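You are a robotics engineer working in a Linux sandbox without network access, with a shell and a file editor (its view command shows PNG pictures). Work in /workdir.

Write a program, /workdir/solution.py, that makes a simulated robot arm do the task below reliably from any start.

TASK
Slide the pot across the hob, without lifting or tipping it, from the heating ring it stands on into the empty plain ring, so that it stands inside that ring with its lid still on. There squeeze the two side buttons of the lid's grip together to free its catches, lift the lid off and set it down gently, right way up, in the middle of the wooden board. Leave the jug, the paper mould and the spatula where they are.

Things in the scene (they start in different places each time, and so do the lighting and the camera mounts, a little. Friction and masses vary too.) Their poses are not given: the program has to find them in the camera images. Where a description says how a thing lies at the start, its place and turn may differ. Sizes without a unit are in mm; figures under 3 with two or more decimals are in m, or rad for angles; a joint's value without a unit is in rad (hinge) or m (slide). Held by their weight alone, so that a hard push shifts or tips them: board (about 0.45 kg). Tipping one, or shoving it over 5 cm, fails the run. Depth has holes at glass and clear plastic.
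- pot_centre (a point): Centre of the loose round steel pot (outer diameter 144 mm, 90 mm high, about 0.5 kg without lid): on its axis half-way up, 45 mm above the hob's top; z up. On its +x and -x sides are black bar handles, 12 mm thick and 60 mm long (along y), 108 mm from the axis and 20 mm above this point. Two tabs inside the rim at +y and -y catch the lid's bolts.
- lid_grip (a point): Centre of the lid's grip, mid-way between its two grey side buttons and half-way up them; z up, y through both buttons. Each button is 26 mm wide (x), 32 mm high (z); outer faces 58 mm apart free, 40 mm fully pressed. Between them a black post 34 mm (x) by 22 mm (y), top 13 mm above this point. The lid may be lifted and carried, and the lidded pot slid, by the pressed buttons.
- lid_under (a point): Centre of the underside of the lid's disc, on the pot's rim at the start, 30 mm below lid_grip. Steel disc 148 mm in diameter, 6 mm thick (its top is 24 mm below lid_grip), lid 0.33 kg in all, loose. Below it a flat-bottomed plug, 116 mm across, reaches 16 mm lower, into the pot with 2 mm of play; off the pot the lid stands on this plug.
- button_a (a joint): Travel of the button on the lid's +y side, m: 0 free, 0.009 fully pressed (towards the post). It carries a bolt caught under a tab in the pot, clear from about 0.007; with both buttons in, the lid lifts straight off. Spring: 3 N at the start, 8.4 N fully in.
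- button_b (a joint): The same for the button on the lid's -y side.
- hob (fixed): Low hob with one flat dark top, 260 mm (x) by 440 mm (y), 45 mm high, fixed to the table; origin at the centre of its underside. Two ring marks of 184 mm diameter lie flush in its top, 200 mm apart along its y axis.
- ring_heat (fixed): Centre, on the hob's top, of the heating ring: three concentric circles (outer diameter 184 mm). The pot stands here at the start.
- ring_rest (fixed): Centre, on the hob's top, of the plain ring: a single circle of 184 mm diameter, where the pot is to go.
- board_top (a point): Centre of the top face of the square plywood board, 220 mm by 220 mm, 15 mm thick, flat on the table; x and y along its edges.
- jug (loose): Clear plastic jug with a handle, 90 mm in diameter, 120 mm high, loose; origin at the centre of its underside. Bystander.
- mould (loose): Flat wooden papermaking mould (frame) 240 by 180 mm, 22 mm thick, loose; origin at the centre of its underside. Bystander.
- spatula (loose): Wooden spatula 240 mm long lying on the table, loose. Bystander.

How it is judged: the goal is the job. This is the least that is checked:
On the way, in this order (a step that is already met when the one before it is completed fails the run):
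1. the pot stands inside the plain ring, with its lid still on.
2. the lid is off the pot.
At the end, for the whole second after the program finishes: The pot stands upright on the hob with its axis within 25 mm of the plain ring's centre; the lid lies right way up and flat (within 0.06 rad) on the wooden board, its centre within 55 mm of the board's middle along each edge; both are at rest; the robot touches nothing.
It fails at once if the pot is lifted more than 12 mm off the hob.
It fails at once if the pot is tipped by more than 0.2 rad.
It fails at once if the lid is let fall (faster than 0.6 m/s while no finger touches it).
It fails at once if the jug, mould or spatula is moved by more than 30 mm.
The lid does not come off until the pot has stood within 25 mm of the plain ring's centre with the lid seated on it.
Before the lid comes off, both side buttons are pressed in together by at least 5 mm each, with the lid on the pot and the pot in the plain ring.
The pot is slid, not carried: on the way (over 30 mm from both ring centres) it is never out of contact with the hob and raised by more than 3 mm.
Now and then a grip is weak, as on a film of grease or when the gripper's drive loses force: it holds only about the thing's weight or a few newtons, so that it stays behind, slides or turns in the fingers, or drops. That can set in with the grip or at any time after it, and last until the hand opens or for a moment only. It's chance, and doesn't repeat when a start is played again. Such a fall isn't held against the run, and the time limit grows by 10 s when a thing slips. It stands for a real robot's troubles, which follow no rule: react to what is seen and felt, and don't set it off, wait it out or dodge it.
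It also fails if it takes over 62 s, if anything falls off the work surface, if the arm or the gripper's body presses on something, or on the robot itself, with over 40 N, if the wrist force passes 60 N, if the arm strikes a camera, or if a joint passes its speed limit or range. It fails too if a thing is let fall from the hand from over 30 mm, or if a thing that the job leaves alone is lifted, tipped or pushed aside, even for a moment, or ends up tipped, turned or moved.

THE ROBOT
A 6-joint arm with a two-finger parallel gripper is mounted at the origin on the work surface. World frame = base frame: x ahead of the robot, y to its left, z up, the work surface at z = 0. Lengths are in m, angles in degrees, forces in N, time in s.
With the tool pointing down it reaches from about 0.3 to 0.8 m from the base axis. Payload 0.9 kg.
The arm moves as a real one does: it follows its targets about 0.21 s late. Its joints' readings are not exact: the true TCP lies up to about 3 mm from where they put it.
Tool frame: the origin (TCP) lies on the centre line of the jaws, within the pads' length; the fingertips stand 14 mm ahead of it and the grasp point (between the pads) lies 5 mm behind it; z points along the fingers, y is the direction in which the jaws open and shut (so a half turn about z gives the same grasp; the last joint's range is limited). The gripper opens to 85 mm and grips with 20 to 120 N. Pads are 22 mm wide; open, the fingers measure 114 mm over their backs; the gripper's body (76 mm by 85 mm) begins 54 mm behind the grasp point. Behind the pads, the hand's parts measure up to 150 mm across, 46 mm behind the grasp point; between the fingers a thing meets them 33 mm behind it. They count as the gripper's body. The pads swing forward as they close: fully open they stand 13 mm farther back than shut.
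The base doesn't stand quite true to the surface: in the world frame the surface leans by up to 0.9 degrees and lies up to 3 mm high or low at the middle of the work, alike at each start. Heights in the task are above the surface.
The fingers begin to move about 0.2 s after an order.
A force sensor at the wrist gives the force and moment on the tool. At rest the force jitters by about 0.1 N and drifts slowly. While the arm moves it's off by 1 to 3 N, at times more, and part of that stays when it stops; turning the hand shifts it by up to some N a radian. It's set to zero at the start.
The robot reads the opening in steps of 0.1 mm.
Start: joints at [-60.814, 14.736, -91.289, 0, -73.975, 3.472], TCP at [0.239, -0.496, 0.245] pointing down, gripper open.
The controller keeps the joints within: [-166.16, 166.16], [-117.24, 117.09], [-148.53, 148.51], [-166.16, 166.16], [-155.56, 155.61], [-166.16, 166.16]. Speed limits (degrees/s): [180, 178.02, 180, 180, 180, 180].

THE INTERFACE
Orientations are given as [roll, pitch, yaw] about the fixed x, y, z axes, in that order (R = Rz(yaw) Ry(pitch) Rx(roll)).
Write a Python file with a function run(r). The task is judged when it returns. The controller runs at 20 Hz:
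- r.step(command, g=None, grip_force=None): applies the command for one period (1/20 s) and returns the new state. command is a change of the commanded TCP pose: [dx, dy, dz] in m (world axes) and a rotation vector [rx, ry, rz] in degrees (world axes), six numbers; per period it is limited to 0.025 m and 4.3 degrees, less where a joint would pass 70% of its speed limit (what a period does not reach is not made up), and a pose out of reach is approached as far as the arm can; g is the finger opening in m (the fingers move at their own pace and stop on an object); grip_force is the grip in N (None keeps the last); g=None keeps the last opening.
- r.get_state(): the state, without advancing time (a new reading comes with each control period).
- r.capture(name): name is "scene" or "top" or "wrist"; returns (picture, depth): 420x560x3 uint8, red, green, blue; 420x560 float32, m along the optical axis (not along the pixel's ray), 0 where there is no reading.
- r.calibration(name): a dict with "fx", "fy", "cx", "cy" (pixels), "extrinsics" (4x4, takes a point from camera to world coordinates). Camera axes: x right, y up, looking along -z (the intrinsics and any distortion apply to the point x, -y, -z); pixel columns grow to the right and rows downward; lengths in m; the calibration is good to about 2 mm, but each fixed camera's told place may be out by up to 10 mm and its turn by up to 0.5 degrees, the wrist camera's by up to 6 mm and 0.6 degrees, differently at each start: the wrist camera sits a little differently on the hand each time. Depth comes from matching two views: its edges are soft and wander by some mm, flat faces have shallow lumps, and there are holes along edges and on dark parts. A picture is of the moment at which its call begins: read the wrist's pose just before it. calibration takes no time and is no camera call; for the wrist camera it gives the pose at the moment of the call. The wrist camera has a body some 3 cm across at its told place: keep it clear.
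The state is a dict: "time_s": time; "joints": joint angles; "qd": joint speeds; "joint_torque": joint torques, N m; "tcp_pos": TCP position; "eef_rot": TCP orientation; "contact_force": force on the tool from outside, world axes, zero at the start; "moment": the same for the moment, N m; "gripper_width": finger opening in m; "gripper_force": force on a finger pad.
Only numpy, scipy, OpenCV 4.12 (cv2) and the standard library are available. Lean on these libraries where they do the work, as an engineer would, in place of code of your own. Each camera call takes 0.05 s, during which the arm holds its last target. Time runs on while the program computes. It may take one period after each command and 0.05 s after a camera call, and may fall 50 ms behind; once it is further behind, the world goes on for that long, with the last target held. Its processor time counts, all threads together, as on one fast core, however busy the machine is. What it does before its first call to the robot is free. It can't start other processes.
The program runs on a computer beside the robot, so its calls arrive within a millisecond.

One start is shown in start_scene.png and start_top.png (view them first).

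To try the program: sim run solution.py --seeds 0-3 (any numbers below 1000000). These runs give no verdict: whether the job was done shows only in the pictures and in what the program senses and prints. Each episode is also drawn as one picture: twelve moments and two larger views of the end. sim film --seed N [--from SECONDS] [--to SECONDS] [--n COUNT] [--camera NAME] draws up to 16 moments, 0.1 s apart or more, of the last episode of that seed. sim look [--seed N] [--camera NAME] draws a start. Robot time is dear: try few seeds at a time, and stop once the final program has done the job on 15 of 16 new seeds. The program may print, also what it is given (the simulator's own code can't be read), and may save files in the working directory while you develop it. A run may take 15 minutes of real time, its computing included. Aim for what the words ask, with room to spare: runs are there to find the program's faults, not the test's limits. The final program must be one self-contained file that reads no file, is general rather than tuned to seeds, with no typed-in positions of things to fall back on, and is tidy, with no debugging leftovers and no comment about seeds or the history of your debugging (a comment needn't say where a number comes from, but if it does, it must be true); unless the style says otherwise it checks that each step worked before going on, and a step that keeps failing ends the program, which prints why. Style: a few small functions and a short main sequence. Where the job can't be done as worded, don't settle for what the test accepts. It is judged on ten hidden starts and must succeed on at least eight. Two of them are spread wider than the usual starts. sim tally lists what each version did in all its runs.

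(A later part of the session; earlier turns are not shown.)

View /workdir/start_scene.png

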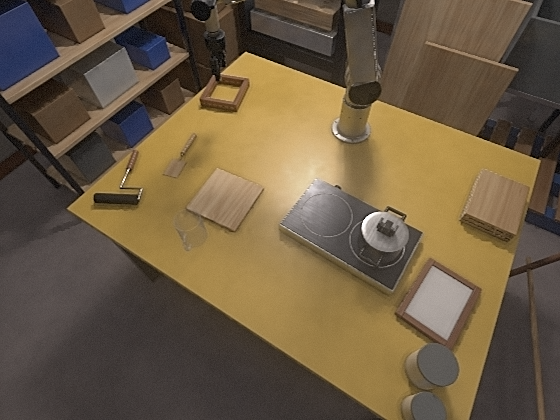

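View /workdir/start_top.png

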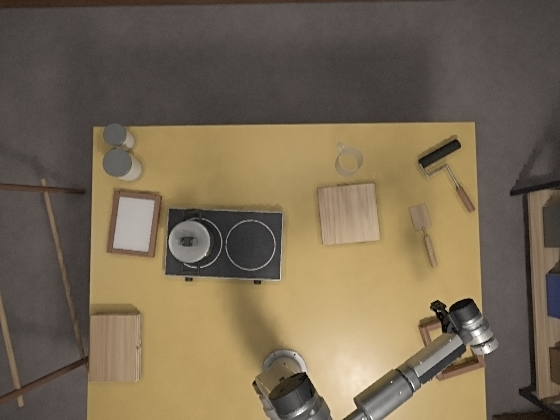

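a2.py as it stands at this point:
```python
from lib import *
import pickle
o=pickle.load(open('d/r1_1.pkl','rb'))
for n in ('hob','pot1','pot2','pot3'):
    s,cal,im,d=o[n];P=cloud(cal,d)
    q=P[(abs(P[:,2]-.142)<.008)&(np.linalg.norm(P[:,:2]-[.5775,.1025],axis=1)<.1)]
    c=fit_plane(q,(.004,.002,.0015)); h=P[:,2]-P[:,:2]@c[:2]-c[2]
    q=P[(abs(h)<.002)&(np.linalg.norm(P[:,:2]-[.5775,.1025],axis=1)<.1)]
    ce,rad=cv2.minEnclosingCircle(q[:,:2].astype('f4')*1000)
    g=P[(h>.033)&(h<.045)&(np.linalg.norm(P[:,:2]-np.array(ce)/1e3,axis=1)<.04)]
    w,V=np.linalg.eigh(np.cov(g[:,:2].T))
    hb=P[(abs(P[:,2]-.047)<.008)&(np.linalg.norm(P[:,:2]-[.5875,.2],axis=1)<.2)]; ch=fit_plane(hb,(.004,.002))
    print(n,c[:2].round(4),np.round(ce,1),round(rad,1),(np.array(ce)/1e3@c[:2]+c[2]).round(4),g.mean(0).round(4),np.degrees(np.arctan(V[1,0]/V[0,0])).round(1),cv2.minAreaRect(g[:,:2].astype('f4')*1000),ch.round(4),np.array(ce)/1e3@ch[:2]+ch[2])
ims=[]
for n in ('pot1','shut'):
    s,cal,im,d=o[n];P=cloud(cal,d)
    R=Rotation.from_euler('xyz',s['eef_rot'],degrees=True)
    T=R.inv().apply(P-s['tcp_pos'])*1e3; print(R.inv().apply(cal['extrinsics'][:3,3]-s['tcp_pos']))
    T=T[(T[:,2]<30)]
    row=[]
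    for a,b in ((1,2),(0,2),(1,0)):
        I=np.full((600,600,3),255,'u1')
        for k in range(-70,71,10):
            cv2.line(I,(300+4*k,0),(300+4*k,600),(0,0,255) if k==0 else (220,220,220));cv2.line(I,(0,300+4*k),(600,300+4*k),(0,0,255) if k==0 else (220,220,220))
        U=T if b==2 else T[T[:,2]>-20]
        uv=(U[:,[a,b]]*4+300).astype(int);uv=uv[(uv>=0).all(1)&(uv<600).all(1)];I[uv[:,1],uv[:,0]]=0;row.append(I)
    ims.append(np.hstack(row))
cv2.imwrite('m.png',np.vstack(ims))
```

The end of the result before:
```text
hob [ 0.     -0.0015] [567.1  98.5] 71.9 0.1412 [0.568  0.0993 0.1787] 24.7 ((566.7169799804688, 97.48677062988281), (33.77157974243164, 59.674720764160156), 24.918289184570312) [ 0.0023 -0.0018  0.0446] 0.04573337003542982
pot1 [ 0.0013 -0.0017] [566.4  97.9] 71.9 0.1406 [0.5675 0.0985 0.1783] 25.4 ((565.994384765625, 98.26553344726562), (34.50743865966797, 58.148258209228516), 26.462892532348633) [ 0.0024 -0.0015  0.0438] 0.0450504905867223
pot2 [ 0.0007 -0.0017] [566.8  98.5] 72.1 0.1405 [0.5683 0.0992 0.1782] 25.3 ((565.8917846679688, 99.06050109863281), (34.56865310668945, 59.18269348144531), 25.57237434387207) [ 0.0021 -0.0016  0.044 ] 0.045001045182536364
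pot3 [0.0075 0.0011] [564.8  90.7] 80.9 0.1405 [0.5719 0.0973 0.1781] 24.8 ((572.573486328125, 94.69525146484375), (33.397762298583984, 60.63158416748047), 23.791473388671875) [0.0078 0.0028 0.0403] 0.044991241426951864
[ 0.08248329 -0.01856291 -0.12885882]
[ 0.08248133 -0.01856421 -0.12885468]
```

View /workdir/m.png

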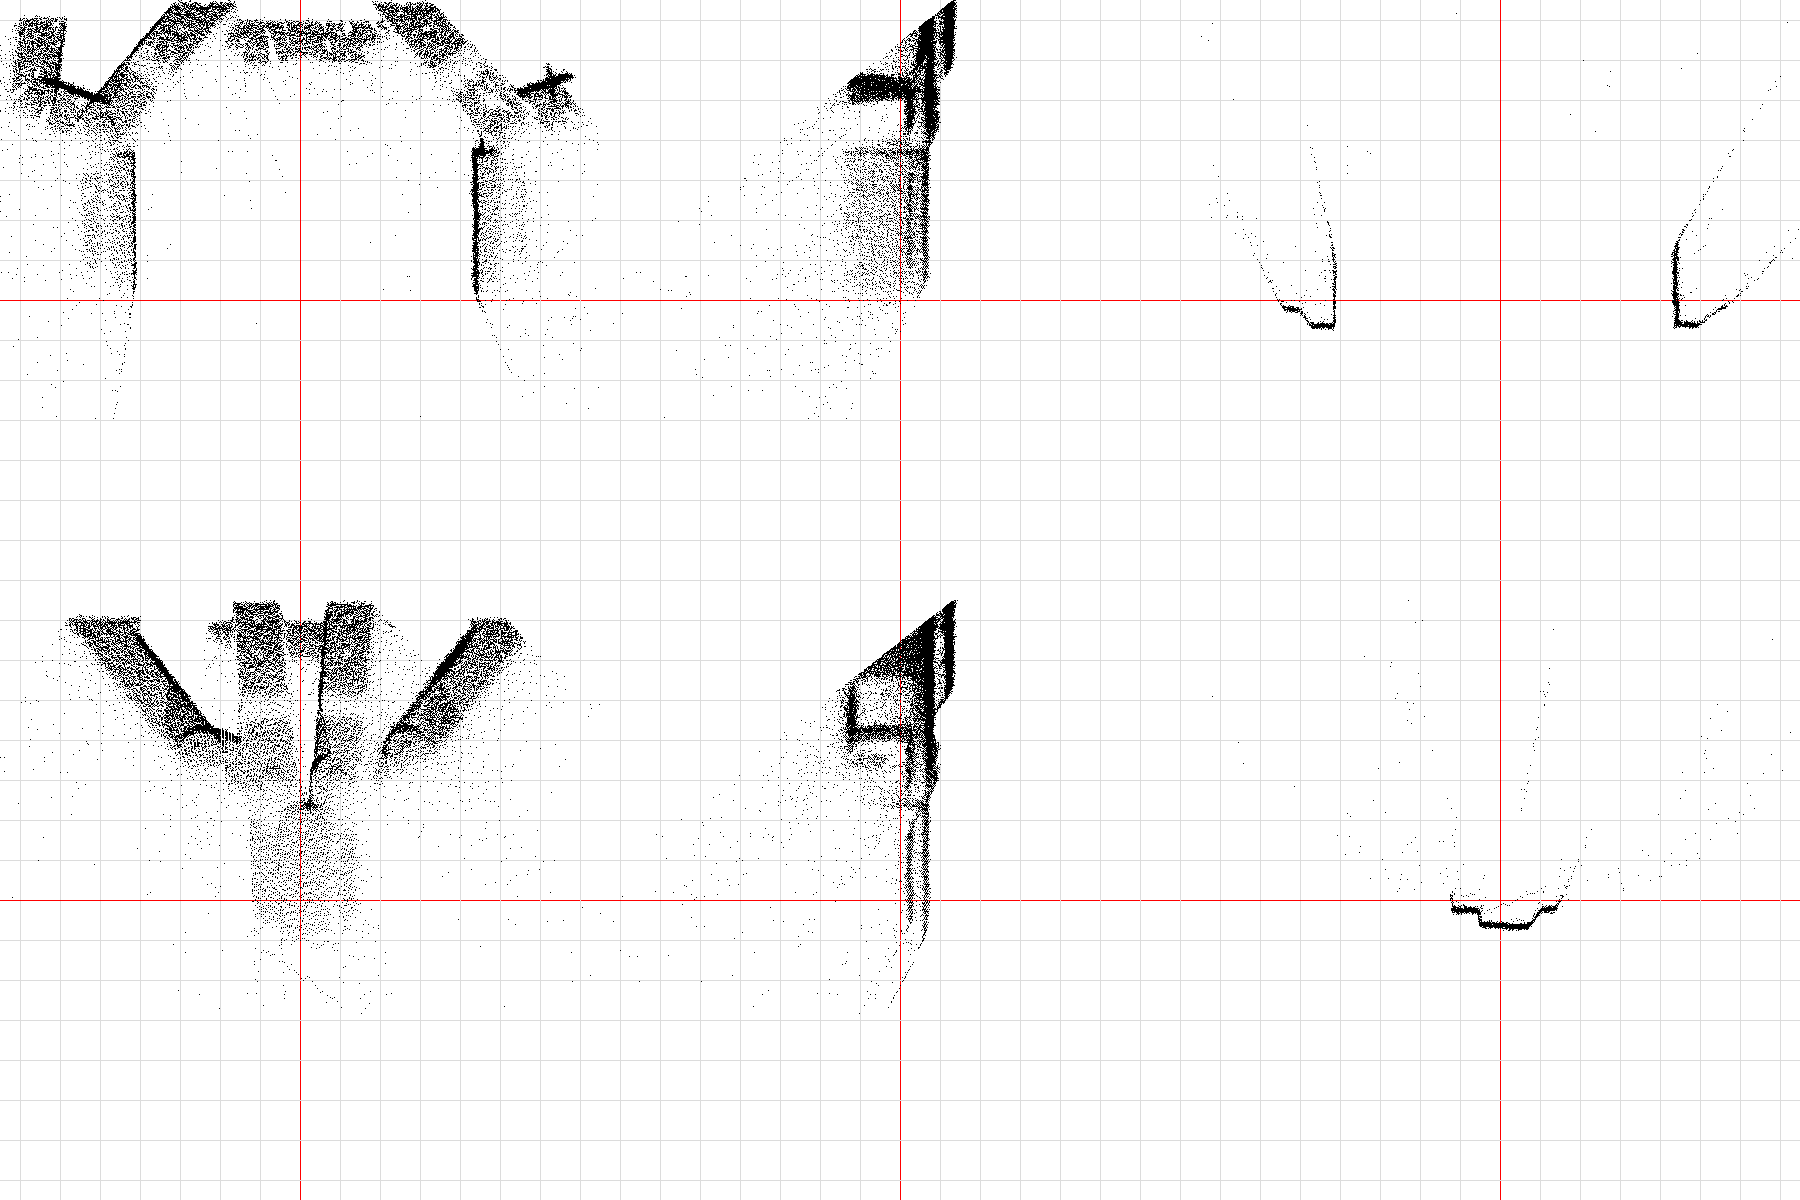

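```bash
cd /workdir; cat > solution.py <<'E'
"""Slide the lidded pot into the plain ring, unlatch its lid and set the lid on the board.

The top camera finds hob and board roughly, the wrist camera measures board, ring and lid.
Pot and lid are both moved by the lid's pressed buttons. Units: m, rad, N, s.
"""
from collections import namedtuple

import cv2
import numpy as np
from scipy.spatial.transform import Rotation

cv2.setNumThreads(1)

# Sizes of the things
HOB_SIZE, HOB_HEIGHT = (0.26, 0.44), 0.045
RING_RADIUS, RING_SPACING = 0.092, 0.20
BOARD_SIZE = (0.22, 0.22)
POT_HEIGHT, LID_RADIUS = 0.090, 0.074
GRIP_SIZE = (0.034, 0.058)      # outline of post and free buttons, seen from above
GRIP_OVER_DISC = 0.024          # grip centre above the top of the lid's disc
GRIP_OVER_RIM = 0.030           # ... above the pot's rim
GRIP_OVER_PLUG = 0.046          # ... above the plug's bottom
PRESSED_WIDTH = 0.040

# Robot
DT = 0.05
OPEN_WIDTH, PAD_WIDTH = 0.085, 0.022
GRIP_FORCE = 60.0
BUMP_FORCE = 15.0
VIEW_HEIGHT = 0.31
TRIES = 4
UP = np.array([0.0, 0.0, 1.0])

# Height map of the work area
CELL, MAP_ORIGIN, MAP_SHAPE = 0.005, np.array([0.1, -0.8]), (170, 320)

Lid = namedtuple("Lid", "grip normal axis")  # grip centre, disc normal, line through the buttons


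class Failure(Exception):
    """The job cannot go on."""


class Setback(Exception):
    """One try went wrong; the hand should let go, look and try again."""


# ---------------------------------------------------------------- motion

class Arm:
    """Keeps the commanded pose and moves it smoothly."""

    def __init__(self, r):
        self.r = r
        self.state = r.get_state()
        self.pos, self.rot = self.measured()
        self.force_zero = np.zeros(3)
        self.camera_shift = np.zeros(3)  # correction to the wrist camera's place, tool frame

    def measured(self):
        return (np.array(self.state["tcp_pos"]),
                Rotation.from_euler("xyz", self.state["eef_rot"], degrees=True))

    @property
    def force(self):
        return self.state["contact_force"] - self.force_zero

    @property
    def width(self):
        return self.state["gripper_width"]

    def step(self, pos, rot=None, **gripper):
        rot = self.rot if rot is None else rot
        turn = (rot * self.rot.inv()).as_rotvec(degrees=True)
        self.state = self.r.step(np.r_[pos - self.pos, turn], **gripper)
        self.pos, self.rot = np.array(pos), rot

    def wait(self, seconds):
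        for _ in range(round(seconds / DT)):
            self.step(self.pos)

    def zero_force(self):
        readings = []
        for _ in range(3):
            self.step(self.pos)
            readings.append(self.state["contact_force"])
        self.force_zero = np.mean(readings, axis=0)

    def move(self, pos, rot=None, speed=0.35, watch=None):
        """Straight move with the given peak speed; watch(arm) is called after each period."""
        start, start_rot = self.pos, self.rot
        turn = np.zeros(3) if rot is None else (rot * start_rot.inv()).as_rotvec()
        distance = np.linalg.norm(pos - start)
        seconds = max(1.5 * distance / speed, 1.5 * np.linalg.norm(turn), 2.2 * np.sqrt(distance), DT)
        for share in ease(seconds):
            self.step(start + share * (pos - start), Rotation.from_rotvec(share * turn) * start_rot)
            if watch:
                watch(self)


def ease(seconds):
    """Shares of a move, one per period, starting and ending at rest."""
    t = np.linspace(0, 1, int(np.ceil(seconds / DT)) + 1)[1:]
    return t * t * (3 - 2 * t)


def hand_rotation(near, normal=UP, axis=None):
    """Fingers against `normal`, jaws along `axis`, camera on the side away from the base."""
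    outward = np.r_[near[:2], 0.0]
    y = np.cross(outward, normal) if axis is None else axis - (axis @ normal) * normal
    y = y / np.linalg.norm(y)
    x = np.cross(normal, y)
    if x @ outward < 0:
        x, y = -x, -y
    return Rotation.from_matrix(np.c_[x, y, -normal])


def watch_bump(arm):
    if np.linalg.norm(arm.force) > BUMP_FORCE:
        arm.step(arm.pos + np.clip(arm.measured()[0] - arm.pos, -0.014, 0.014))
        raise Setback("the hand met something")


def watch_lid(arm):
    if arm.width < PRESSED_WIDTH - 0.006:
        raise Setback("the lid slipped out of the fingers")
    watch_bump(arm)


# ---------------------------------------------------------------- vision

def point_image(calibration, depth):
    """World point of every pixel; NaN where there is no depth."""
    v, u = np.indices(depth.shape, dtype=np.float32)
    d = np.where(depth > 0, depth, np.nan)
    local = np.stack([(u - calibration["cx"]) / calibration["fx"] * d,
                      (calibration["cy"] - v) / calibration["fy"] * d, -d], axis=-1)
    pose = calibration["extrinsics"]
    return local @ pose[:3, :3].T + pose[:3, 3]


class View:
    """One camera frame with its world points."""

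    def __init__(self, r, camera, shift=0.0):
        self.calibration = dict(r.calibration(camera))
        pose = self.calibration["extrinsics"] = np.array(self.calibration["extrinsics"])
        pose[:3, 3] += shift
        self.picture, depth = r.capture(camera)
        self.depth = cv2.medianBlur(depth, 3)
        self.point_image = point_image(self.calibration, self.depth)
        self.points = self.point_image[self.depth > 0]

    def pixels(self, points):
        c = self.calibration
        x, y, z = np.moveaxis((points - c["extrinsics"][:3, 3]) @ c["extrinsics"][:3, :3], -1, 0)
        return np.float32(c["cx"] - c["fx"] * x / z), np.float32(c["cy"] + c["fy"] * y / z)


def wrist_view(arm):
    return View(arm.r, "wrist", arm.rot.apply(arm.camera_shift))


def tool_points(arm):
    """What the wrist camera sees, in the tool frame; the arm must be at rest."""
    arm.state = arm.r.get_state()
    pos, rot = arm.measured()
    return (wrist_view(arm).points - pos) @ rot.as_matrix()


def fit_plane(points, bands):
    """Centre and upward normal, refitted to the points within each band in turn."""
    centre, normal = np.median(points, axis=0), UP
    for band in bands:
        inliers = points[np.abs((points - centre) @ normal) < band]
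        if len(inliers) < 10:
            break
        centre = inliers.mean(axis=0)
        normal = np.linalg.eigh(np.cov(inliers.T))[1][:, 0]
    return centre, normal * np.sign(normal[2])


def calibrate_wrist_camera(arm):
    """Correct the camera's told place so that the open pads appear where they are."""
    x, y, z = tool_points(arm).T
    pads = (z > -0.030) & (z < -0.008) & (np.abs(x) < 0.025) & (np.abs(np.abs(y) - OPEN_WIDTH / 2) < 0.015)
    left, right = pads & (y < 0), pads & (y > 0)
    if min(left.sum(), right.sum()) < 50:
        raise Failure("the wrist camera does not see the pads")
    front = np.mean([np.percentile(x[side], 90) for side in (left, right)])
    middle = (np.percentile(y[left], 90) + np.percentile(y[right], 10)) / 2
    arm.camera_shift = np.array([PAD_WIDTH / 2 - front, -middle, 0.0])


def height_map(view):
    """Heights above the table on a grid; NaN where nothing is seen."""
    cells = np.floor((view.points[:, :2] - MAP_ORIGIN) / CELL).astype(int)
    keep = ((cells >= 0) & (cells < MAP_SHAPE)).all(axis=1) & (np.abs(view.points[:, 2] - 0.08) < 0.12)
    points, index = view.points[keep], np.ravel_multi_index(cells[keep].T, MAP_SHAPE)
    centre, normal = fit_plane(points[points[:, 2] < 0.035][::5], (0.012, 0.008, 0.006, 0.005))
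    total, count = (cv2.blur(np.bincount(index, w, np.prod(MAP_SHAPE)).reshape(MAP_SHAPE), (3, 3))
                    for w in ((points - centre) @ normal, np.ones(len(points))))
    return total / np.where(count > 0.01, count, np.nan)


def find_slab(heights, name, size, band, yaws):
    """Centre and yaw of the rectangle whose heights lie in `band` while its border's do not."""
    inside = (heights > band[0]) & (heights < band[1])
    votes = np.float32(np.where(np.isnan(heights), 0, np.where(inside, 1, -1)))
    reach = int(np.hypot(*size) / 2 / CELL) + 5
    x, y = np.mgrid[-reach:reach + 1, -reach:reach + 1] * CELL
    fits = []
    for yaw in yaws:
        outside = np.maximum(np.abs(x * np.cos(yaw) + y * np.sin(yaw)) - size[0] / 2,
                             np.abs(y * np.cos(yaw) - x * np.sin(yaw)) - size[1] / 2)
        kernel = np.float32(np.clip(-2 * outside / CELL, -1, 1) * (outside < 0.02))
        scores = cv2.filter2D(votes, -1, kernel / np.abs(kernel).sum(), borderType=cv2.BORDER_CONSTANT)
        _, score, _, cell = cv2.minMaxLoc(scores)
        fits.append((score, yaw, cell[::-1]))
    score, yaw, cell = max(fits)
    if score < 0.55:
        raise Failure(f"the {name} was not found")
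    return MAP_ORIGIN + (np.array(cell) + 0.5) * CELL, yaw


def find_board(heights, yaws):
    return find_slab(heights, "board", BOARD_SIZE, (0.008, 0.026), yaws)


def surface_point(view, xy):
    """The point at `xy` on the level surface seen there."""
    near = view.points[np.linalg.norm(view.points[:, :2] - xy, axis=1) < 0.05]
    if len(near) < 100:
        raise Failure("no depth where a surface should be")
    return np.r_[xy, np.median(near[:, 2])]


def find_ring(view, guess):
    """Centre of the bright circle on the hob near `guess`, from a plan view at 1 mm a pixel."""
    guess = surface_point(view, guess)
    half, radius = 140, round(RING_RADIUS * 1000)
    x, y = np.mgrid[-half:half + 1, -half:half + 1] / 1000
    grey = cv2.cvtColor(view.picture, cv2.COLOR_RGB2GRAY)
    plan = cv2.remap(grey, *view.pixels(guess + np.dstack([x, y, 0 * x])), cv2.INTER_LINEAR)
    lines = cv2.morphologyEx(plan, cv2.MORPH_TOPHAT, np.ones((11, 11), np.uint8))
    circle = cv2.circle(np.zeros((2 * radius + 9,) * 2, np.uint8), (radius + 4,) * 2, radius - 1, 255, 4)
    _, score, _, corner = cv2.minMaxLoc(cv2.matchTemplate(lines, circle, cv2.TM_CCOEFF_NORMED))
    if score < 0.25:
        raise Failure("the plain ring was not found")
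    return guess + np.r_[np.array(corner[::-1]) + radius + 4 - half, 0] / 1000


def lid_from_patch(view, patch):
    """The lid, if this flat patch is a disc of its size with the grip standing on it."""
    centre, normal = fit_plane(patch, (np.inf, 0.003, 0.002))
    if normal[2] < 0.6:
        return None
    frame = hand_rotation(centre, normal).as_matrix() * [1, -1, -1]
    middle, radius = cv2.minEnclosingCircle(np.float32((patch - centre) @ frame[:, :2] * 1000))
    if not 0.7 < radius / 1000 / LID_RADIUS < 1.1:
        return None
    local = (view.points - centre) @ frame
    top = local[(np.abs(local[:, 2] - 0.039) < 0.005)
                & (np.linalg.norm(local[:, :2] - np.array(middle) / 1000, axis=1) < 0.045), :2]
    if len(top) < 100:
        return None
    axes = np.linalg.eigh(np.cov(top.T))[1]
    low, high = np.percentile(top @ axes, [1, 99], axis=0)
    if np.abs(high - low - GRIP_SIZE).max() > 0.010:
        return None
    grip = centre + frame @ np.r_[axes @ (low + high) / 2, GRIP_OVER_DISC]
    return Lid(grip, normal, frame[:, :2] @ axes[:, 1])


def find_lid(view):
    """The lid anywhere in a wrist view, level or leaning, or None."""
    bend = np.abs(view.depth - cv2.blur(view.depth, (7, 7)))
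    flat = (cv2.dilate(bend, np.ones((3, 3), np.uint8)) < 0.003 * view.depth) & (view.depth > 0.1)
    _, labels, stats, _ = cv2.connectedComponentsWithStats(np.uint8(flat), connectivity=4)
    for label in 1 + np.flatnonzero(stats[1:, cv2.CC_STAT_AREA] > 1200):
        lid = lid_from_patch(view, view.point_image[labels == label][::3])
        if lid:
            return lid
    return None


def lid_sag(arm):
    """How far the held lid's lowest edge hangs below where a true grip puts it."""
    points = tool_points(arm)
    x, y, z = points.T
    disc = points[(x > 0.025) & (np.hypot(x, y) < 0.06) & (z > 0.005) & (z < 0.065)]
    if len(disc) < 300:
        raise Setback("the lid is not in the hand")
    centre, normal = fit_plane(disc, (np.inf, 0.004, 0.002))
    return centre @ normal / normal[2] + 0.06 * np.hypot(*normal[:2]) - GRIP_OVER_DISC


# ---------------------------------------------------------------- looking

def look_from(arm, pos, rot):
    arm.move(pos, rot)
    arm.wait(0.45)
    arm.pos, arm.rot = arm.measured()
    return wrist_view(arm)


def look_down(arm, xy):
    """A wide view centred on `xy`."""
    rot = hand_rotation(xy)
    return look_from(arm, np.r_[xy, VIEW_HEIGHT] - rot.apply([0.04, 0, 0]), rot)


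def look_at_lid(arm, lid):
    """Measure the lid from close by, with the hand lined up to grip it; None if it is not seen."""
    rot = hand_rotation(lid.grip, lid.normal, lid.axis)
    pos = lid.grip - rot.apply([0.02, 0, 0.075])
    if np.linalg.norm(pos[:2] - arm.pos[:2]) > 0.04 and pos[2] < arm.pos[2] - 0.08:
        arm.move(np.r_[pos[:2], arm.pos[2]], rot)
    return find_lid(look_from(arm, pos, rot))


def locate_lid(arm, expected, places):
    """Look where the lid is expected, then search the given places from high up."""
    lid = expected and look_at_lid(arm, expected)
    for place in places:
        if lid:
            break
        arm.move(np.r_[arm.pos[:2], VIEW_HEIGHT])
        lid = find_lid(look_down(arm, place[:2]))
        lid = lid and look_at_lid(arm, lid)
    if not lid:
        raise Failure("the lid is not to be seen right way up")
    return lid


def survey(arm):
    """Board's top centre, plain ring's centre and the lid."""
    heights = height_map(View(arm.r, "top"))
    hob, hob_yaw = find_slab(heights, "hob", HOB_SIZE, (0.033, 0.2), np.radians(np.arange(-90, 90, 4)))
    board, board_yaw = find_board(heights, np.radians(np.arange(-45, 45, 5)))
    calibrate_wrist_camera(arm)

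    view = look_down(arm, board)
    board = surface_point(view, find_board(height_map(view), board_yaw + np.radians([-3, 0, 3]))[0])

    view = look_down(arm, hob)
    lid = locate_lid(arm, find_lid(view), [hob])
    along = np.array([-np.sin(hob_yaw), np.cos(hob_yaw)])
    away_from_pot = along * np.sign((hob - lid.grip[:2]) @ along)
    return board, find_ring(view, hob + away_from_pot * RING_SPACING / 2), lid


# ---------------------------------------------------------------- handling

def bear_down(arm, load=2.0):
    """Height change for one period that keeps the hand resting lightly on the lid."""
    return np.clip(1.2e-5 * (arm.force[2] - load), -1e-4, 3e-4)


def check_buttons(arm):
    if abs(arm.width - PRESSED_WIDTH) > 0.003:
        raise Setback(f"the buttons are not held in (opening {arm.width * 1000:.0f} mm)")


def squeeze_buttons(arm, lid):
    rot = hand_rotation(lid.grip, lid.normal, lid.axis)
    arm.zero_force()
    arm.move(lid.grip + 0.035 * lid.normal, rot, watch=watch_bump)
    arm.move(lid.grip, speed=0.08, watch=watch_bump)
    arm.wait(0.2)
    arm.zero_force()
    arm.step(arm.pos, g=0.0, grip_force=GRIP_FORCE)
    for _ in range(20):
        arm.step(arm.pos + bear_down(arm) * UP)
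    check_buttons(arm)


def let_go(arm):
    """Open the hand and back it off the grip."""
    arm.step(arm.pos, g=OPEN_WIDTH)
    for _ in range(40):
        arm.step(arm.pos)
        if arm.width > OPEN_WIDTH - 0.005:
            arm.move(arm.pos - arm.rot.apply([0, 0, 0.04]))
            return
    raise Failure("the hand does not open")


def slide(arm, shift):
    """Draw the gripped pot over the hob, with the height following the wrist force."""
    start, rise = arm.pos, 0.0
    seconds = max(1.5 * np.linalg.norm(shift) / 0.08, 1.0)
    for share in np.r_[ease(seconds), np.ones(8)]:
        rise = np.clip(rise + bear_down(arm), -0.005, 0.005)
        arm.step(start + np.r_[share * shift, rise])
        check_buttons(arm)
        if np.linalg.norm(arm.force) > 2 * BUMP_FORCE:
            arm.step(arm.measured()[0])
            raise Setback("the pot does not slide freely")


def lift(arm, height):
    """Raise the lid to `height` in two stages, putting it back if it does not follow the hand."""
    start, sag = arm.pos, lid_sag(arm)
    for rise in (0.007, 0.036):
        arm.move(start + rise * UP, speed=0.08, watch=watch_lid)
        arm.wait(0.3)
        slip = lid_sag(arm) - sag
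        if slip > 0.004 or arm.force[2] < -7.0 or arm.width > PRESSED_WIDTH + 0.003:
            lower_to_contact(arm, start[2] + max(slip, 0.0), margin=0.004)
            raise Setback("the lid did not come up freely in a firm grip")
    arm.move(np.r_[arm.pos[:2], max(arm.pos[2], height)], speed=0.2, watch=watch_lid)


def lower_to_contact(arm, height, margin=0.008):
    """Lower the held lid, slowly from `margin` above the hand's expected height, until it stands."""
    arm.move(np.r_[arm.pos[:2], min(arm.pos[2], height + margin)], speed=0.15, watch=watch_lid)
    arm.wait(0.25)
    loaded = arm.force[2]
    while arm.force[2] < max(loaded, -4.0) + 3.5:
        if arm.pos[2] < height - 0.015:
            raise Setback("the lid met no surface")
        arm.step(arm.pos - 0.008 * DT * UP)
        watch_lid(arm)
    arm.step(np.r_[arm.pos[:2], arm.measured()[0][2] - 0.0005])


def pot_in_ring(lid, ring):
    seated = abs(lid.grip[2] - ring[2] - POT_HEIGHT - GRIP_OVER_RIM) < 0.008 and lid.normal[2] > np.cos(0.06)
    if not seated:
        raise Failure("the lid is not seated on the upright pot")
    return np.linalg.norm((ring - lid.grip)[:2]) < 0.008


def lid_on_board(lid, board):
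    offset = lid.grip - board - GRIP_OVER_PLUG * UP
    return np.linalg.norm(offset[:2]) < 0.02 and abs(offset[2]) < 0.008 and lid.normal[2] > np.cos(0.04)


def slide_pot(arm, lid, ring):
    """Bring the pot into the ring; returns the lid as seen there."""
    for _ in range(TRIES):
        try:
            squeeze_buttons(arm, lid)
            slide(arm, (ring - lid.grip)[:2])
        except Setback as setback:
            print(f"sliding the pot: {setback}")
        expected = lid._replace(grip=np.r_[arm.pos[:2], lid.grip[2]])
        let_go(arm)
        lid = locate_lid(arm, expected, [expected.grip])
        if pot_in_ring(lid, ring):
            return lid
    raise Failure("the pot could not be slid into the plain ring")


def move_lid(arm, lid, ring, board):
    """Take the lid off and set it on the board, picking it up again wherever it lands."""
    travel_height = ring[2] + POT_HEIGHT + GRIP_OVER_PLUG + 0.02
    for _ in range(TRIES):
        expected = lid
        try:
            squeeze_buttons(arm, lid)
            lift(arm, travel_height)
            expected = None
            level = hand_rotation(board, UP, Rotation.from_rotvec(
                (np.arctan2(board[1], board[0]) - np.arctan2(arm.pos[1], arm.pos[0])) * UP).apply(lid.axis))
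            arm.move(np.r_[board[:2], arm.pos[2]], level, speed=0.25, watch=watch_lid)
            arm.wait(0.3)
            lower_to_contact(arm, board[2] + GRIP_OVER_PLUG + lid_sag(arm))
            expected = Lid(board + GRIP_OVER_PLUG * UP, UP, arm.rot.apply([0, 1, 0]))
        except Setback as setback:
            print(f"moving the lid: {setback}")
        last_held = arm.measured()[0]
        let_go(arm)
        lid = locate_lid(arm, expected, [last_held, board, ring])
        if lid_on_board(lid, board):
            return
    raise Failure("the lid could not be set on the board")


def run(r):
    arm = Arm(r)
    try:
        board, ring, lid = survey(arm)
        lid = slide_pot(arm, lid, ring)
        move_lid(arm, lid, ring, board)
        print("done: the pot is in the plain ring and the lid is on the board")
    except Failure as failure:
        print(f"stopped: {failure}")
E
cat > off.py <<'E'
import pickle,time,numpy as np,solution as S
class R:
    def __init__(s,e): s.e=e
    def get_state(s): return s.e[0]
    def calibration(s,n): return s.e[1]
    def capture(s,n): return s.e[2],s.e[3]
if __name__=='__main__':
  o=pickle.load(open('d/r1_1.pkl','rb'))
  t=time.time();H=S.height_map(S.View(R(o['top']),'top'))
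  print(S.find_slab(H,"hob", S.HOB_SIZE, (0.033, 0.2), np.radians(np.arange(-90, 90, 4))),S.find_board(H,np.radians(np.arange(-45, 45, 5))),time.time()-t)
  for n in ('hob','pot1','pot2','pot3'):
    a=S.Arm(R(o[n]));S.calibrate_wrist_camera(a);t=time.time();v=S.wrist_view(a);print(n,a.camera_shift.round(4),S.find_lid(v),time.time()-t)
    try:print(S.find_ring(v,np.array([.598,.302])))
    except Exception as e:print(e)
  p=pickle.load(open('d/r0_0.pkl','rb'))
  for w in p['wrist']:
    a=S.Arm(R((p['s'],)+w));S.calibrate_wrist_camera(a);print(a.camera_shift)
E
python3 off.py
```

```text
(array([0.5875, 0.2025]), np.float64(-0.10471975511965978)) (array([ 0.5575, -0.3125]), np.float64(-0.08726646259971647)) 0.5340030193328857
hob [ 0.0045 -0.0011  0.    ] Lid(grip=array([0.57147073, 0.09995982, 0.165267  ]), normal=array([6.01491318e-04, 2.32020753e-03, 9.99997127e-01]), axis=array([-0.43081959,  0.90243621, -0.00183471])) 0.33899641036987305
[0.591      0.299      0.04578013]
pot1 [ 0.0046 -0.0011  0.    ] Lid(grip=array([0.57121852, 0.09965789, 0.16458708]), normal=array([-6.99649361e-04,  1.77199769e-03,  9.99998185e-01]), axis=array([-0.42675281,  0.90436631, -0.00190112])) 0.6272881031036377
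[0.591      0.299      0.04477508]
pot2 [ 0.0046 -0.0011  0.    ] Lid(grip=array([0.57147136, 0.09989646, 0.16449353]), normal=array([5.08707884e-04, 1.54385608e-03, 9.99998679e-01]), axis=array([-0.41657976,  0.90909839, -0.0011916 ])) 0.18416142463684082
[0.591      0.3        0.04469489]
pot3 [ 0.0046 -0.0011  0.    ] Lid(grip=array([0.57093955, 0.10040327, 0.16454655]), normal=array([-7.54573217e-03, -3.47343967e-04,  9.99971470e-01]), axis=array([-0.41986725,  0.90758105, -0.00285304])) 0.4584484100341797
[0.593      0.299      0.04570414]
[0.00192293 0.00352092 0.        ]
[0.00195857 0.00358505 0.        ]
[0.0019367  0.00359308 0.        ]
```

```bash
cd /workdir; cat > dev.py <<'E'
import pickle,os,sys
exec(open('/workdir/solution.py').read())
_run=run
class Rec:
    def __init__(s,r): s.r=r; s.log=[]; s.caps=[]; s.c=r.get_state()['tcp_pos'].copy()
    def get_state(s): return s.r.get_state()
    def calibration(s,n): return s.r.calibration(n)
    def capture(s,n):
        st,c=s.r.get_state(),s.r.calibration(n); x=s.r.capture(n); s.caps.append((st,c)+tuple(x)); return x
    def step(s,c,**k):
        st=s.r.step(c,**k); s.c=s.c+c[:3]; f=sys._getframe(2); n=[]
        while f and f.f_code.co_name!='run': n.append(f.f_code.co_name); f=f.f_back
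        s.log.append(dict(st,cmd=s.c,where='<'.join(n))); return st
def _trace(name):
    f=globals()[name]
    def g(*a,**k):
        x=f(*a,**k)
        if name=='locate_lid': print(' lid',x.grip.round(4),x.normal.round(3),round(np.degrees(np.arctan(-x.axis[0]/x.axis[1])),1),'t',round(a[0].state['time_s'],1))
        elif name=='survey': print(' board',x[0].round(4),'ring',x[1].round(4),'cam',a[0].camera_shift.round(4))
        else: print(' ',name,round(x*1000,1),'w',round(a[0].width*1000,1),'f',a[0].force.round(1),'t',round(a[0].state['time_s'],1))
        return x
    globals()[name]=g
for n in ('locate_lid','survey','lid_sag'): _trace(n)
def run(r):
    R=Rec(r)
    try: _run(R)
    finally:
        fn=f'd/run_{len(os.listdir("d"))}.pkl'; print(fn); pickle.dump((R.log,R.caps),open(fn,'wb'))
E
cat > show.py <<'E'
import pickle,sys,numpy as np
np.set_printoptions(suppress=True,linewidth=200)
log,caps=pickle.load(open(sys.argv[1],'rb'));a,b,k=float(sys.argv[2]),float(sys.argv[3]),int(sys.argv[4])
for l in [l for l in log if a<=l['time_s']<=b][::k]: print(f"{l['time_s']:.2f}",(l['tcp_pos']*1e3).round(1),round(l['cmd'][2]*1e3,1),l['contact_force'].round(1),round(l['gripper_width']*1e3,1),round(l['gripper_force']),l['where'][:34])
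E
sim run dev.py --seeds 2
```

```text
seed 2: ran (29.88 s, 1.68 s of it while the program computed)
  peaks (forces smoothed over 0.04 s; joint_speed as a share of its limit): {'wrist_N': 30.55, 'joint_speed': 0.2}
  printed:
     lid [0.5714 0.0994 0.1646] [-0.002  0.002  1.   ] 23.8 t 6.3
     board [ 0.5475 -0.3175  0.37  ] ring [0.592  0.299  0.0454] cam [ 0.0046 -0.0011  0.    ]
    sliding the pot: the buttons are not held in (opening 37 mm)
     lid [0.5717 0.1093 0.1646] [-0.002  0.002  1.   ] 22.6 t 11.9
    sliding the pot: the buttons are not held in (opening 37 mm)
     lid [0.5722 0.1174 0.1646] [-0.002  0.002  1.   ] 21.1 t 17.5
    sliding the pot: the buttons are not held in (opening 37 mm)
     lid [0.5724 0.126  0.1647] [-0.002  0.002  1.   ] 19.4 t 22.9
    sliding the pot: the buttons are not held in (opening 37 mm)
     lid [0.5734 0.1338 0.1647] [-0.002  0.002  1.   ] 19.5 t 28.3
    stopped: the pot could not be slid into the plain ring
    d/run_2.pkl
seed 2 drawn, picture: /workdir/pics/film_3_2.png
1 run
```

```bash
cd /workdir; python3 show.py d/run_2.pkl 7.5 11.3 1
```

View /workdir/pics/film_3_2.png

```text
7.54 [568.1  96.2 200.7] 194.7 [-0.1 -0.  -0.4] 85.4 0 move<squeeze_buttons<slide_pot
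7.59 [569.   96.4 198.9] 191.9 [ 0.1 -0.   0.4] 85.4 0 move<squeeze_buttons<slide_pot
7.64 [569.9  96.7 197.7] 188.6 [-0.1 -0.1  0.1] 85.4 0 move<squeeze_buttons<slide_pot
7.69 [571.   97.1 196.6] 185.0 [-0.4 -0.2 -0.2] 85.4 0 move<squeeze_buttons<slide_pot
7.74 [572.3  97.7 195.4] 181.3 [-0.  0. -0.] 85.4 0 move<squeeze_buttons<slide_pot
7.79 [573.2  98.1 193.4] 177.6 [-0.1  0.6  0.3] 85.4 0 move<squeeze_buttons<slide_pot
7.84 [573.2  98.4 190.2] 174.0 [-0.6 -0.6 -0.1] 85.4 0 move<squeeze_buttons<slide_pot
7.89 [572.8  98.4 186.4] 170.7 [-0.3 -0.5  0.2] 85.4 0 move<squeeze_buttons<slide_pot
7.94 [572.4  98.4 182.4] 167.9 [-0.4 -0.1  0.2] 85.4 0 move<squeeze_buttons<slide_pot
7.99 [572.1  98.4 178.5] 165.7 [-0.5  0.4  0.2] 85.4 0 move<squeeze_buttons<slide_pot
8.04 [571.9  98.5 175. ] 164.3 [-0.   0.8  0. ] 85.4 0 move<squeeze_buttons<slide_pot
8.09 [571.7  98.5 171.9] 163.8 [-0.3  0.4  0.8] 85.4 0 move<squeeze_buttons<slide_pot
8.14 [571.6  98.4 169.4] 163.8 [-0.3  0.2  0.1] 85.4 0 wait<squeeze_buttons<slide_pot
8.19 [571.5  98.4 167.5] 163.8 [ 0.2  0.  -0.3] 85.4 0 wait<squeeze_buttons<slide_pot
8.24 [571.4  98.4 166.3] 163.8 [-0.3  0.3 -0.3] 85.4 0 wait<squeeze_buttons<slide_pot
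8.29 [571.5  98.4 165.5] 163.8 [-0.3  0.3 -0.2] 85.4 0 wait<squeeze_buttons<slide_pot
8.34 [571.5  98.5 165.2] 163.8 [-0.2  0.1 -0.1] 85.4 0 zero_force<squeeze_buttons<slide_p
8.39 [571.5  98.5 165. ] 163.8 [ 0.   0.1 -0.1] 85.4 0 zero_force<squeeze_buttons<slide_p
8.44 [571.5  98.5 164.9] 163.8 [ 0.2 -0.1 -0.1] 85.4 0 zero_force<squeeze_buttons<slide_p
8.49 [571.5  98.5 164.8] 163.8 [ 0.2 -0.1 -0.1] 85.4 0 squeeze_buttons<slide_pot
8.54 [571.5  98.6 164.7] 163.8 [ 0.1  0.1 -0.1] 85.4 0 squeeze_buttons<slide_pot
8.59 [571.5  98.6 164.6] 163.7 [ 0.1 -0.1 -0.3] 85.4 0 squeeze_buttons<slide_pot
8.64 [571.4  98.6 164.5] 163.7 [ 0.  -0.3 -0.1] 85.4 0 squeeze_buttons<slide_pot
8.69 [571.4  98.6 164.5] 163.7 [-0.2 -0.2 -0.1] 79.9 0 squeeze_buttons<slide_pot
8.74 [571.4  98.7 164.4] 163.7 [ 0.1 -0.  -0.3] 73.2 0 squeeze_buttons<slide_pot
8.79 [571.4  98.7 164.4] 163.6 [ 0.1 -0.1  0. ] 66.3 0 squeeze_buttons<slide_pot
8.84 [571.4  98.9 164.4] 163.6 [-1.2  2.8  3.7] 59.1 1 squeeze_buttons<slide_pot
8.89 [571.4  98.9 164.5] 163.6 [ 0.1 -0.6 10.4] 51.6 5 squeeze_buttons<slide_pot
8.94 [571.5  98.9 164.5] 163.8 [-0.2 -0.8 14.4] 44.0 7 squeeze_buttons<slide_pot
8.99 [572.   99.  165.5] 163.9 [-2.9 -0.7 33.2] 37.4 57 squeeze_buttons<slide_pot
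9.04 [572.2  99.  165.6] 164.2 [-4.  -1.1 25.6] 37.3 59 squeeze_buttons<slide_pot
9.09 [572.2  99.  165.6] 164.5 [-4.1 -1.2 25.4] 37.3 59 squeeze_buttons<slide_pot
9.14 [572.2  99.  165.6] 164.8 [-3.9 -1.1 25.1] 37.3 59 squeeze_buttons<slide_pot
9.19 [572.2  99.  165.6] 165.0 [-4.  -1.1 25.3] 37.3 59 squeeze_buttons<slide_pot
9.24 [572.2  99.  165.6] 165.3 [-4.  -1.  25.1] 37.3 59 squeeze_buttons<slide_pot
9.29 [572.2  99.  165.6] 165.6 [-4.  -1.1 25.1] 37.3 59 squeeze_buttons<slide_pot
9.34 [572.2  99.  165.6] 165.9 [-3.3 -0.9 24.8] 37.3 58 squeeze_buttons<slide_pot
9.39 [572.2  99.  165.6] 166.2 [-3.  -0.9 24.8] 37.3 58 squeeze_buttons<slide_pot
9.44 [572.2  99.  165.6] 166.4 [-2.4 -0.9 23.2] 37.3 58 squeeze_buttons<slide_pot
9.49 [572.1  99.  165.6] 166.7 [-1.8 -0.8 21.5] 37.3 58 squeeze_buttons<slide_pot
9.54 [572.1  99.  165.6] 166.9 [-1.3 -0.9 20.1] 37.3 58 slide<slide_pot
9.59 [572.1  99.  165.7] 167.1 [-0.8 -0.7 19. ] 37.3 58 slide<slide_pot
9.64 [572.1  99.  165.7] 167.3 [-0.1 -0.7 17.9] 37.3 58 slide<slide_pot
9.69 [572.1  99.  165.7] 167.5 [ 0.3 -0.9 16. ] 37.2 58 slide<slide_pot
9.74 [572.1  99.1 165.7] 167.7 [ 1.  -2.7 14.3] 37.2 58 slide<slide_pot
9.79 [571.9  99.2 165.7] 167.9 [ 0.8 -3.1 12.7] 37.2 58 slide<slide_pot
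9.84 [571.8  99.6 165.8] 168.0 [ 0.7 -3.2 10.5] 37.1 59 slide<slide_pot
9.89 [571.5 100.1 165.8] 168.1 [ 0.3 -2.9  7.8] 37.1 59 slide<slide_pot
9.94 [571.2 100.9 165.9] 168.2 [-0.5 -3.1  5.5] 37.0 59 slide<slide_pot
9.99 [570.8 101.9 165.9] 168.2 [-1.2 -2.6  3.6] 37.0 59 slide<slide_pot
10.04 [570.6 103.1 166. ] 168.2 [-0.2 -1.4 -0.8] 36.9 60 slide<slide_pot
10.09 [570.6 104.6 166.2] 168.2 [ 0.4 -1.3 -3.4] 36.9 60 let_go<slide_pot
10.14 [570.6 106.2 166.4] 168.2 [-0.2 -0.9 -4. ] 36.9 60 let_go<slide_pot
10.19 [570.9 107.6 166.7] 168.2 [-0.5 -1.1 -3.8] 36.9 60 let_go<slide_pot
10.24 [571.2 108.7 167. ] 168.2 [-0.5 -1.2 -3.6] 36.9 60 let_go<slide_pot
10.29 [571.5 109.3 167.4] 168.2 [-0.8 -0.5 -3.6] 42.8 8 let_go<slide_pot
10.34 [571.8 109.7 167.8] 168.2 [-0.1  0.8 -0.3] 50.1 0 let_go<slide_pot
10.39 [572.3 110.  168.2] 168.2 [-1.4  1.2 -3.6] 57.5 2 let_go<slide_pot
10.44 [572.5 110.1 168.5] 168.2 [ 0.2 -0.4 -0.5] 64.8 0 let_go<slide_pot
10.49 [572.7 110.2 168.8] 168.2 [-0.3 -0.2 -0.4] 71.7 0 let_go<slide_pot
10.54 [572.8 110.2 168.8] 168.2 [-0.1 -0.1 -0.3] 78.4 0 let_go<slide_pot
10.59 [572.7 110.2 168.8] 168.2 [-0.2 -0.2  0.1] 84.3 0 let_go<slide_pot
10.64 [572.6 110.2 168.8] 169.6 [-0.2 -0.1 -0.2] 85.0 0 move<let_go<slide_pot
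10.69 [572.6 110.2 168.8] 173.3 [ 0.2  0.1 -0. ] 85.0 0 move<let_go<slide_pot
10.74 [572.4 110.1 169. ] 178.6 [-0.1  0.  -0.5] 85.0 0 move<let_go<slide_pot
10.79 [572.1 110.1 169.6] 184.9 [-0.2 -0.2 -0.4] 85.0 0 move<let_go<slide_pot
10.84 [571.8 110.  171. ] 191.5 [-0.3 -0.6 -0.9] 85.0 0 move<let_go<slide_pot
10.89 [571.7 110.  174.2] 197.9 [-0.1 -0.2 -0.3] 85.0 0 move<let_go<slide_pot
10.94 [571.8 110.  179.2] 203.2 [-0.1 -0.2 -0.5] 85.0 0 move<let_go<slide_pot
10.99 [572.1 110.1 185.3] 206.9 [ 0.3 -0.2 -0.2] 85.0 0 move<let_go<slide_pot
11.04 [572.5 110.2 191.7] 208.2 [0.  0.3 0.1] 85.0 0 move<let_go<slide_pot
11.09 [572.8 110.2 197.5] 209.3 [-0.4  0.3  0.7] 85.0 0 move<look_from<look_at_lid<locate_
11.14 [572.9 110.3 202. ] 212.1 [-0.3  0.4  0. ] 85.0 0 move<look_from<look_at_lid<locate_
11.19 [572.6 110.2 205.2] 216.1 [-0.1 -0.   0.6] 85.0 0 move<look_from<look_at_lid<locate_
11.24 [571.7 109.9 207.6] 221.0 [-0.1 -0.   0.2] 85.0 0 move<look_from<look_at_lid<locate_
11.29 [570.4 109.6 210.5] 226.0 [-0.1  0.5 -0.1] 85.0 0 move<look_from<look_at_lid<locate_
```

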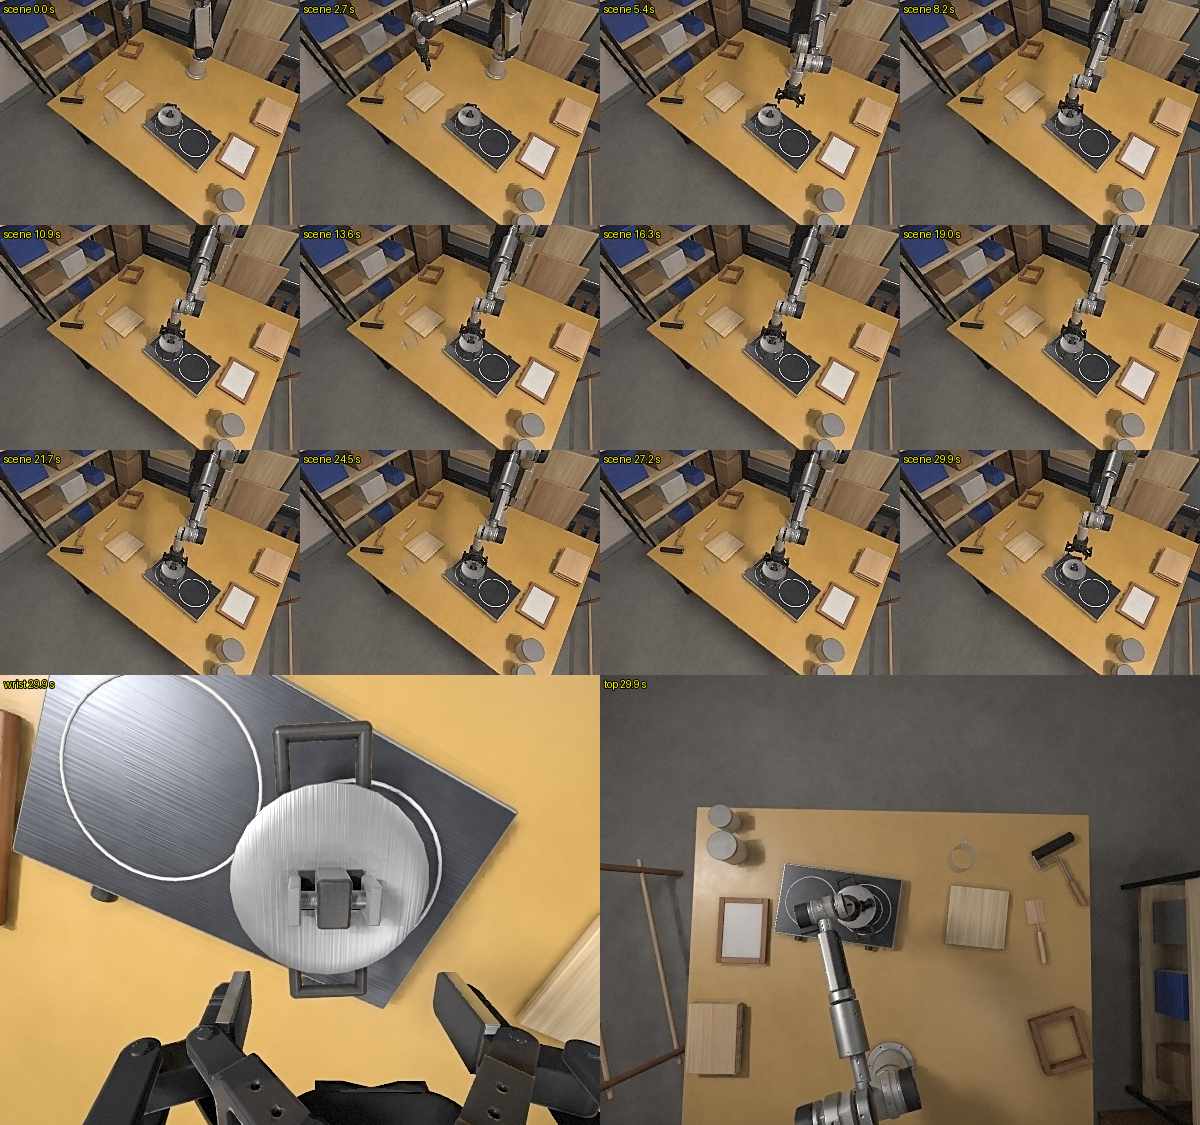

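```bash
cd /workdir; cat > ed.py <<'E'
s=open('solution.py').read()
def rep(a,b,n=1):
    global s
    assert s.count(a)==n,(a,s.count(a)); s=s.replace(a,b)
def block(start,end,new):
    global s
    i=s.index(start);j=s.index(end,i); s=s[:i]+new+s[j:]
rep("PRESSED_WIDTH = 0.040\n","")
rep("GRIP_FORCE = 60.0\n","""GRIP_FORCE = 50.0
PRESSED_WIDTH = 0.041           # at most this opening with both buttons in
EMPTY_WIDTH = 0.030             # below this opening the buttons are not between the pads
PAD_SWING = 0.002               # allowance for the pads' advance while they press the buttons
""")
block("def hand_rotation","# ------",'''def hand_rotation(facing, normal=UP, axis=None):
    """Fingers against `normal`, jaws along `axis`, camera on the side towards `facing`."""
    facing = np.r_[facing[:2], 0.0]
    y = np.cross(facing, normal) if axis is None else axis - (axis @ normal) * normal
    y = y / np.linalg.norm(y)
    x = np.cross(normal, y)
    if x @ facing < 0:
        x, y = -x, -y
    return Rotation.from_matrix(np.c_[x, y, -normal])


def grip_rotation(arm, lid):
    """Of the two ways to grip the lid, the one nearer to how the hand stands."""
    return hand_rotation(arm.rot.apply([1, 0, 0]), lid.normal, lid.axis)


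def watch_bump(arm):
    if np.linalg.norm(arm.force) > BUMP_FORCE:
        arm.stop()
        raise Setback("the hand met something")


def watch_lid(arm):
    if arm.width < EMPTY_WIDTH:
        raise Setback("the lid slipped out of the fingers")


def watch_both(arm):
    watch_lid(arm)
    watch_bump(arm)


''')
rep('''    def zero_force(self):''','''    def stop(self):
        """Take back the part of the command that the arm has not yet followed."""
        target = self.measured()[0]
        for _ in range(4):
            self.step(self.pos + np.clip(target - self.pos, -0.012, 0.012))

    def zero_force(self):''')
rep("rot = hand_rotation(lid.grip, lid.normal, lid.axis)","rot = grip_rotation(arm, lid)",2)
rep('''    near = view.points[np.linalg.norm(view.points[:, :2] - xy, axis=1) < 0.05]''','''    low = view.points[view.points[:, 2] < POT_HEIGHT]
    near = low[np.linalg.norm(low[:, :2] - xy, axis=1) < 0.05]''')
block("def bear_down","def let_go",'''def resting_height(arm, load=6.0):
    """Next height command for a hand that rests lightly on the lid and never pulls it up."""
    return min(arm.pos[2] + 1e-5 * (arm.force[2] - load), arm.measured()[0][2] + 0.0003)


def check_buttons(arm):
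    if not EMPTY_WIDTH < arm.width < PRESSED_WIDTH:
        raise Setback(f"the buttons are not held in (opening {arm.width * 1000:.0f} mm)")


def squeeze_buttons(arm, lid):
    arm.zero_force()
    arm.move(lid.grip + 0.035 * lid.normal, grip_rotation(arm, lid), watch=watch_bump)
    arm.move(lid.grip, speed=0.08, watch=watch_bump)
    arm.step(arm.pos, g=GRIP_SIZE[1] + 0.004, grip_force=GRIP_FORCE)
    arm.wait(0.2)
    arm.zero_force()
    for width in np.linspace(GRIP_SIZE[1], EMPTY_WIDTH, 10):
        arm.step(arm.pos + PAD_SWING / 10 * lid.normal, g=width)
    arm.step(arm.pos, g=0.0)
    arm.wait(0.35)
    check_buttons(arm)


''')
block("def slide(","def pot_in_ring",'''def slide(arm, shift):
    """Draw the gripped pot over the hob, with the height following the wrist force."""
    start = arm.pos
    seconds = max(1.5 * np.linalg.norm(shift) / 0.08, 1.0)
    for share in np.r_[ease(seconds), np.ones(8)]:
        arm.step(np.r_[start[:2] + share * shift, max(resting_height(arm), start[2] - 0.008)])
        check_buttons(arm)
        if np.linalg.norm(arm.force[:2]) > 20.0 or arm.force[2] > 40.0:
            arm.stop()
            raise Setback("the pot does not slide freely")


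def lift(arm, height):
    """Raise the hand to `height` in stages, putting the lid back if it does not follow."""
    start, sag = arm.measured()[0], lid_sag(arm)
    for rise in (0.008, 0.036):
        arm.move(np.r_[arm.pos[:2], start[2] + rise], speed=0.08, watch=watch_lid)
        arm.wait(0.35)
        slip = lid_sag(arm) - sag
        if slip > 0.004 or arm.force[2] < -7.0 or arm.width > PRESSED_WIDTH:
            lower_to_contact(arm, start[2] + max(slip, 0.0), margin=0.004)
            raise Setback("the lid did not come up freely in a firm grip")
    arm.move(np.r_[arm.pos[:2], max(arm.pos[2], height)], speed=0.2, watch=watch_lid)


def lower_to_contact(arm, height, margin=0.007):
    """Lower the held lid, slowly from `margin` above the hand's expected height, until it stands."""
    arm.move(np.r_[arm.pos[:2], min(arm.pos[2], height + margin)], speed=0.15, watch=watch_both)
    arm.wait(0.25)
    limit = np.clip(arm.force[2], -4.0, 0.0) + 3.5
    while arm.force[2] < limit:
        if arm.pos[2] < height - 0.015:
            raise Setback("the lid met no surface")
        arm.step(arm.pos - 0.007 * DT * UP)
        watch_lid(arm)
    arm.stop()


''')
rep("GRIP_OVER_PLUG + 0.02","GRIP_OVER_PLUG + 0.03")
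block("            level = hand","            arm.wait(0.3)","            arm.move(np.r_[board[:2], arm.pos[2]], hand_rotation(board), speed=0.25, watch=watch_lid)\n")
open('solution.py','w').write(s)
E
python3 ed.py; sim run dev.py --seeds 1
```

```text
seed 1: ran (30.55 s, 0.5 s of it while the program computed)
  peaks (forces smoothed over 0.04 s; joint_speed as a share of its limit): {'wrist_N': 23.38, 'joint_speed': 0.2}
  printed:
     lid [0.6688 0.0883 0.1668] [ 0.002 -0.008  1.   ] -16.8 t 6.4
     board [ 0.5625 -0.3025  0.0158] ring [0.6341 0.29   0.0488] cam [0.002  0.0035 0.    ]
     lid [0.6349 0.2866 0.1676] [ 0.002 -0.007  1.   ] -17.0 t 15.3
      lid_sag 1.9 w 37.6 f [-3.   0.3 17.1] t 18.0
      lid_sag 2.2 w 37.2 f [ 0.1 -0.2 -3.5] t 18.6
      lid_sag 2.2 w 37.2 f [ 0.5 -0.2 -3.6] t 19.6
      lid_sag 2.2 w 37.2 f [ 0.4  0.  -3.3] t 23.8
     lid [ 0.5617 -0.3026  0.0608] [ 0.002 -0.008  1.   ] -28.4 t 29.1
    done: the pot is in the plain ring and the lid is on the board
    d/run_3.pkl
seed 1 drawn, picture: /workdir/pics/film_4_1.png
1 run
```

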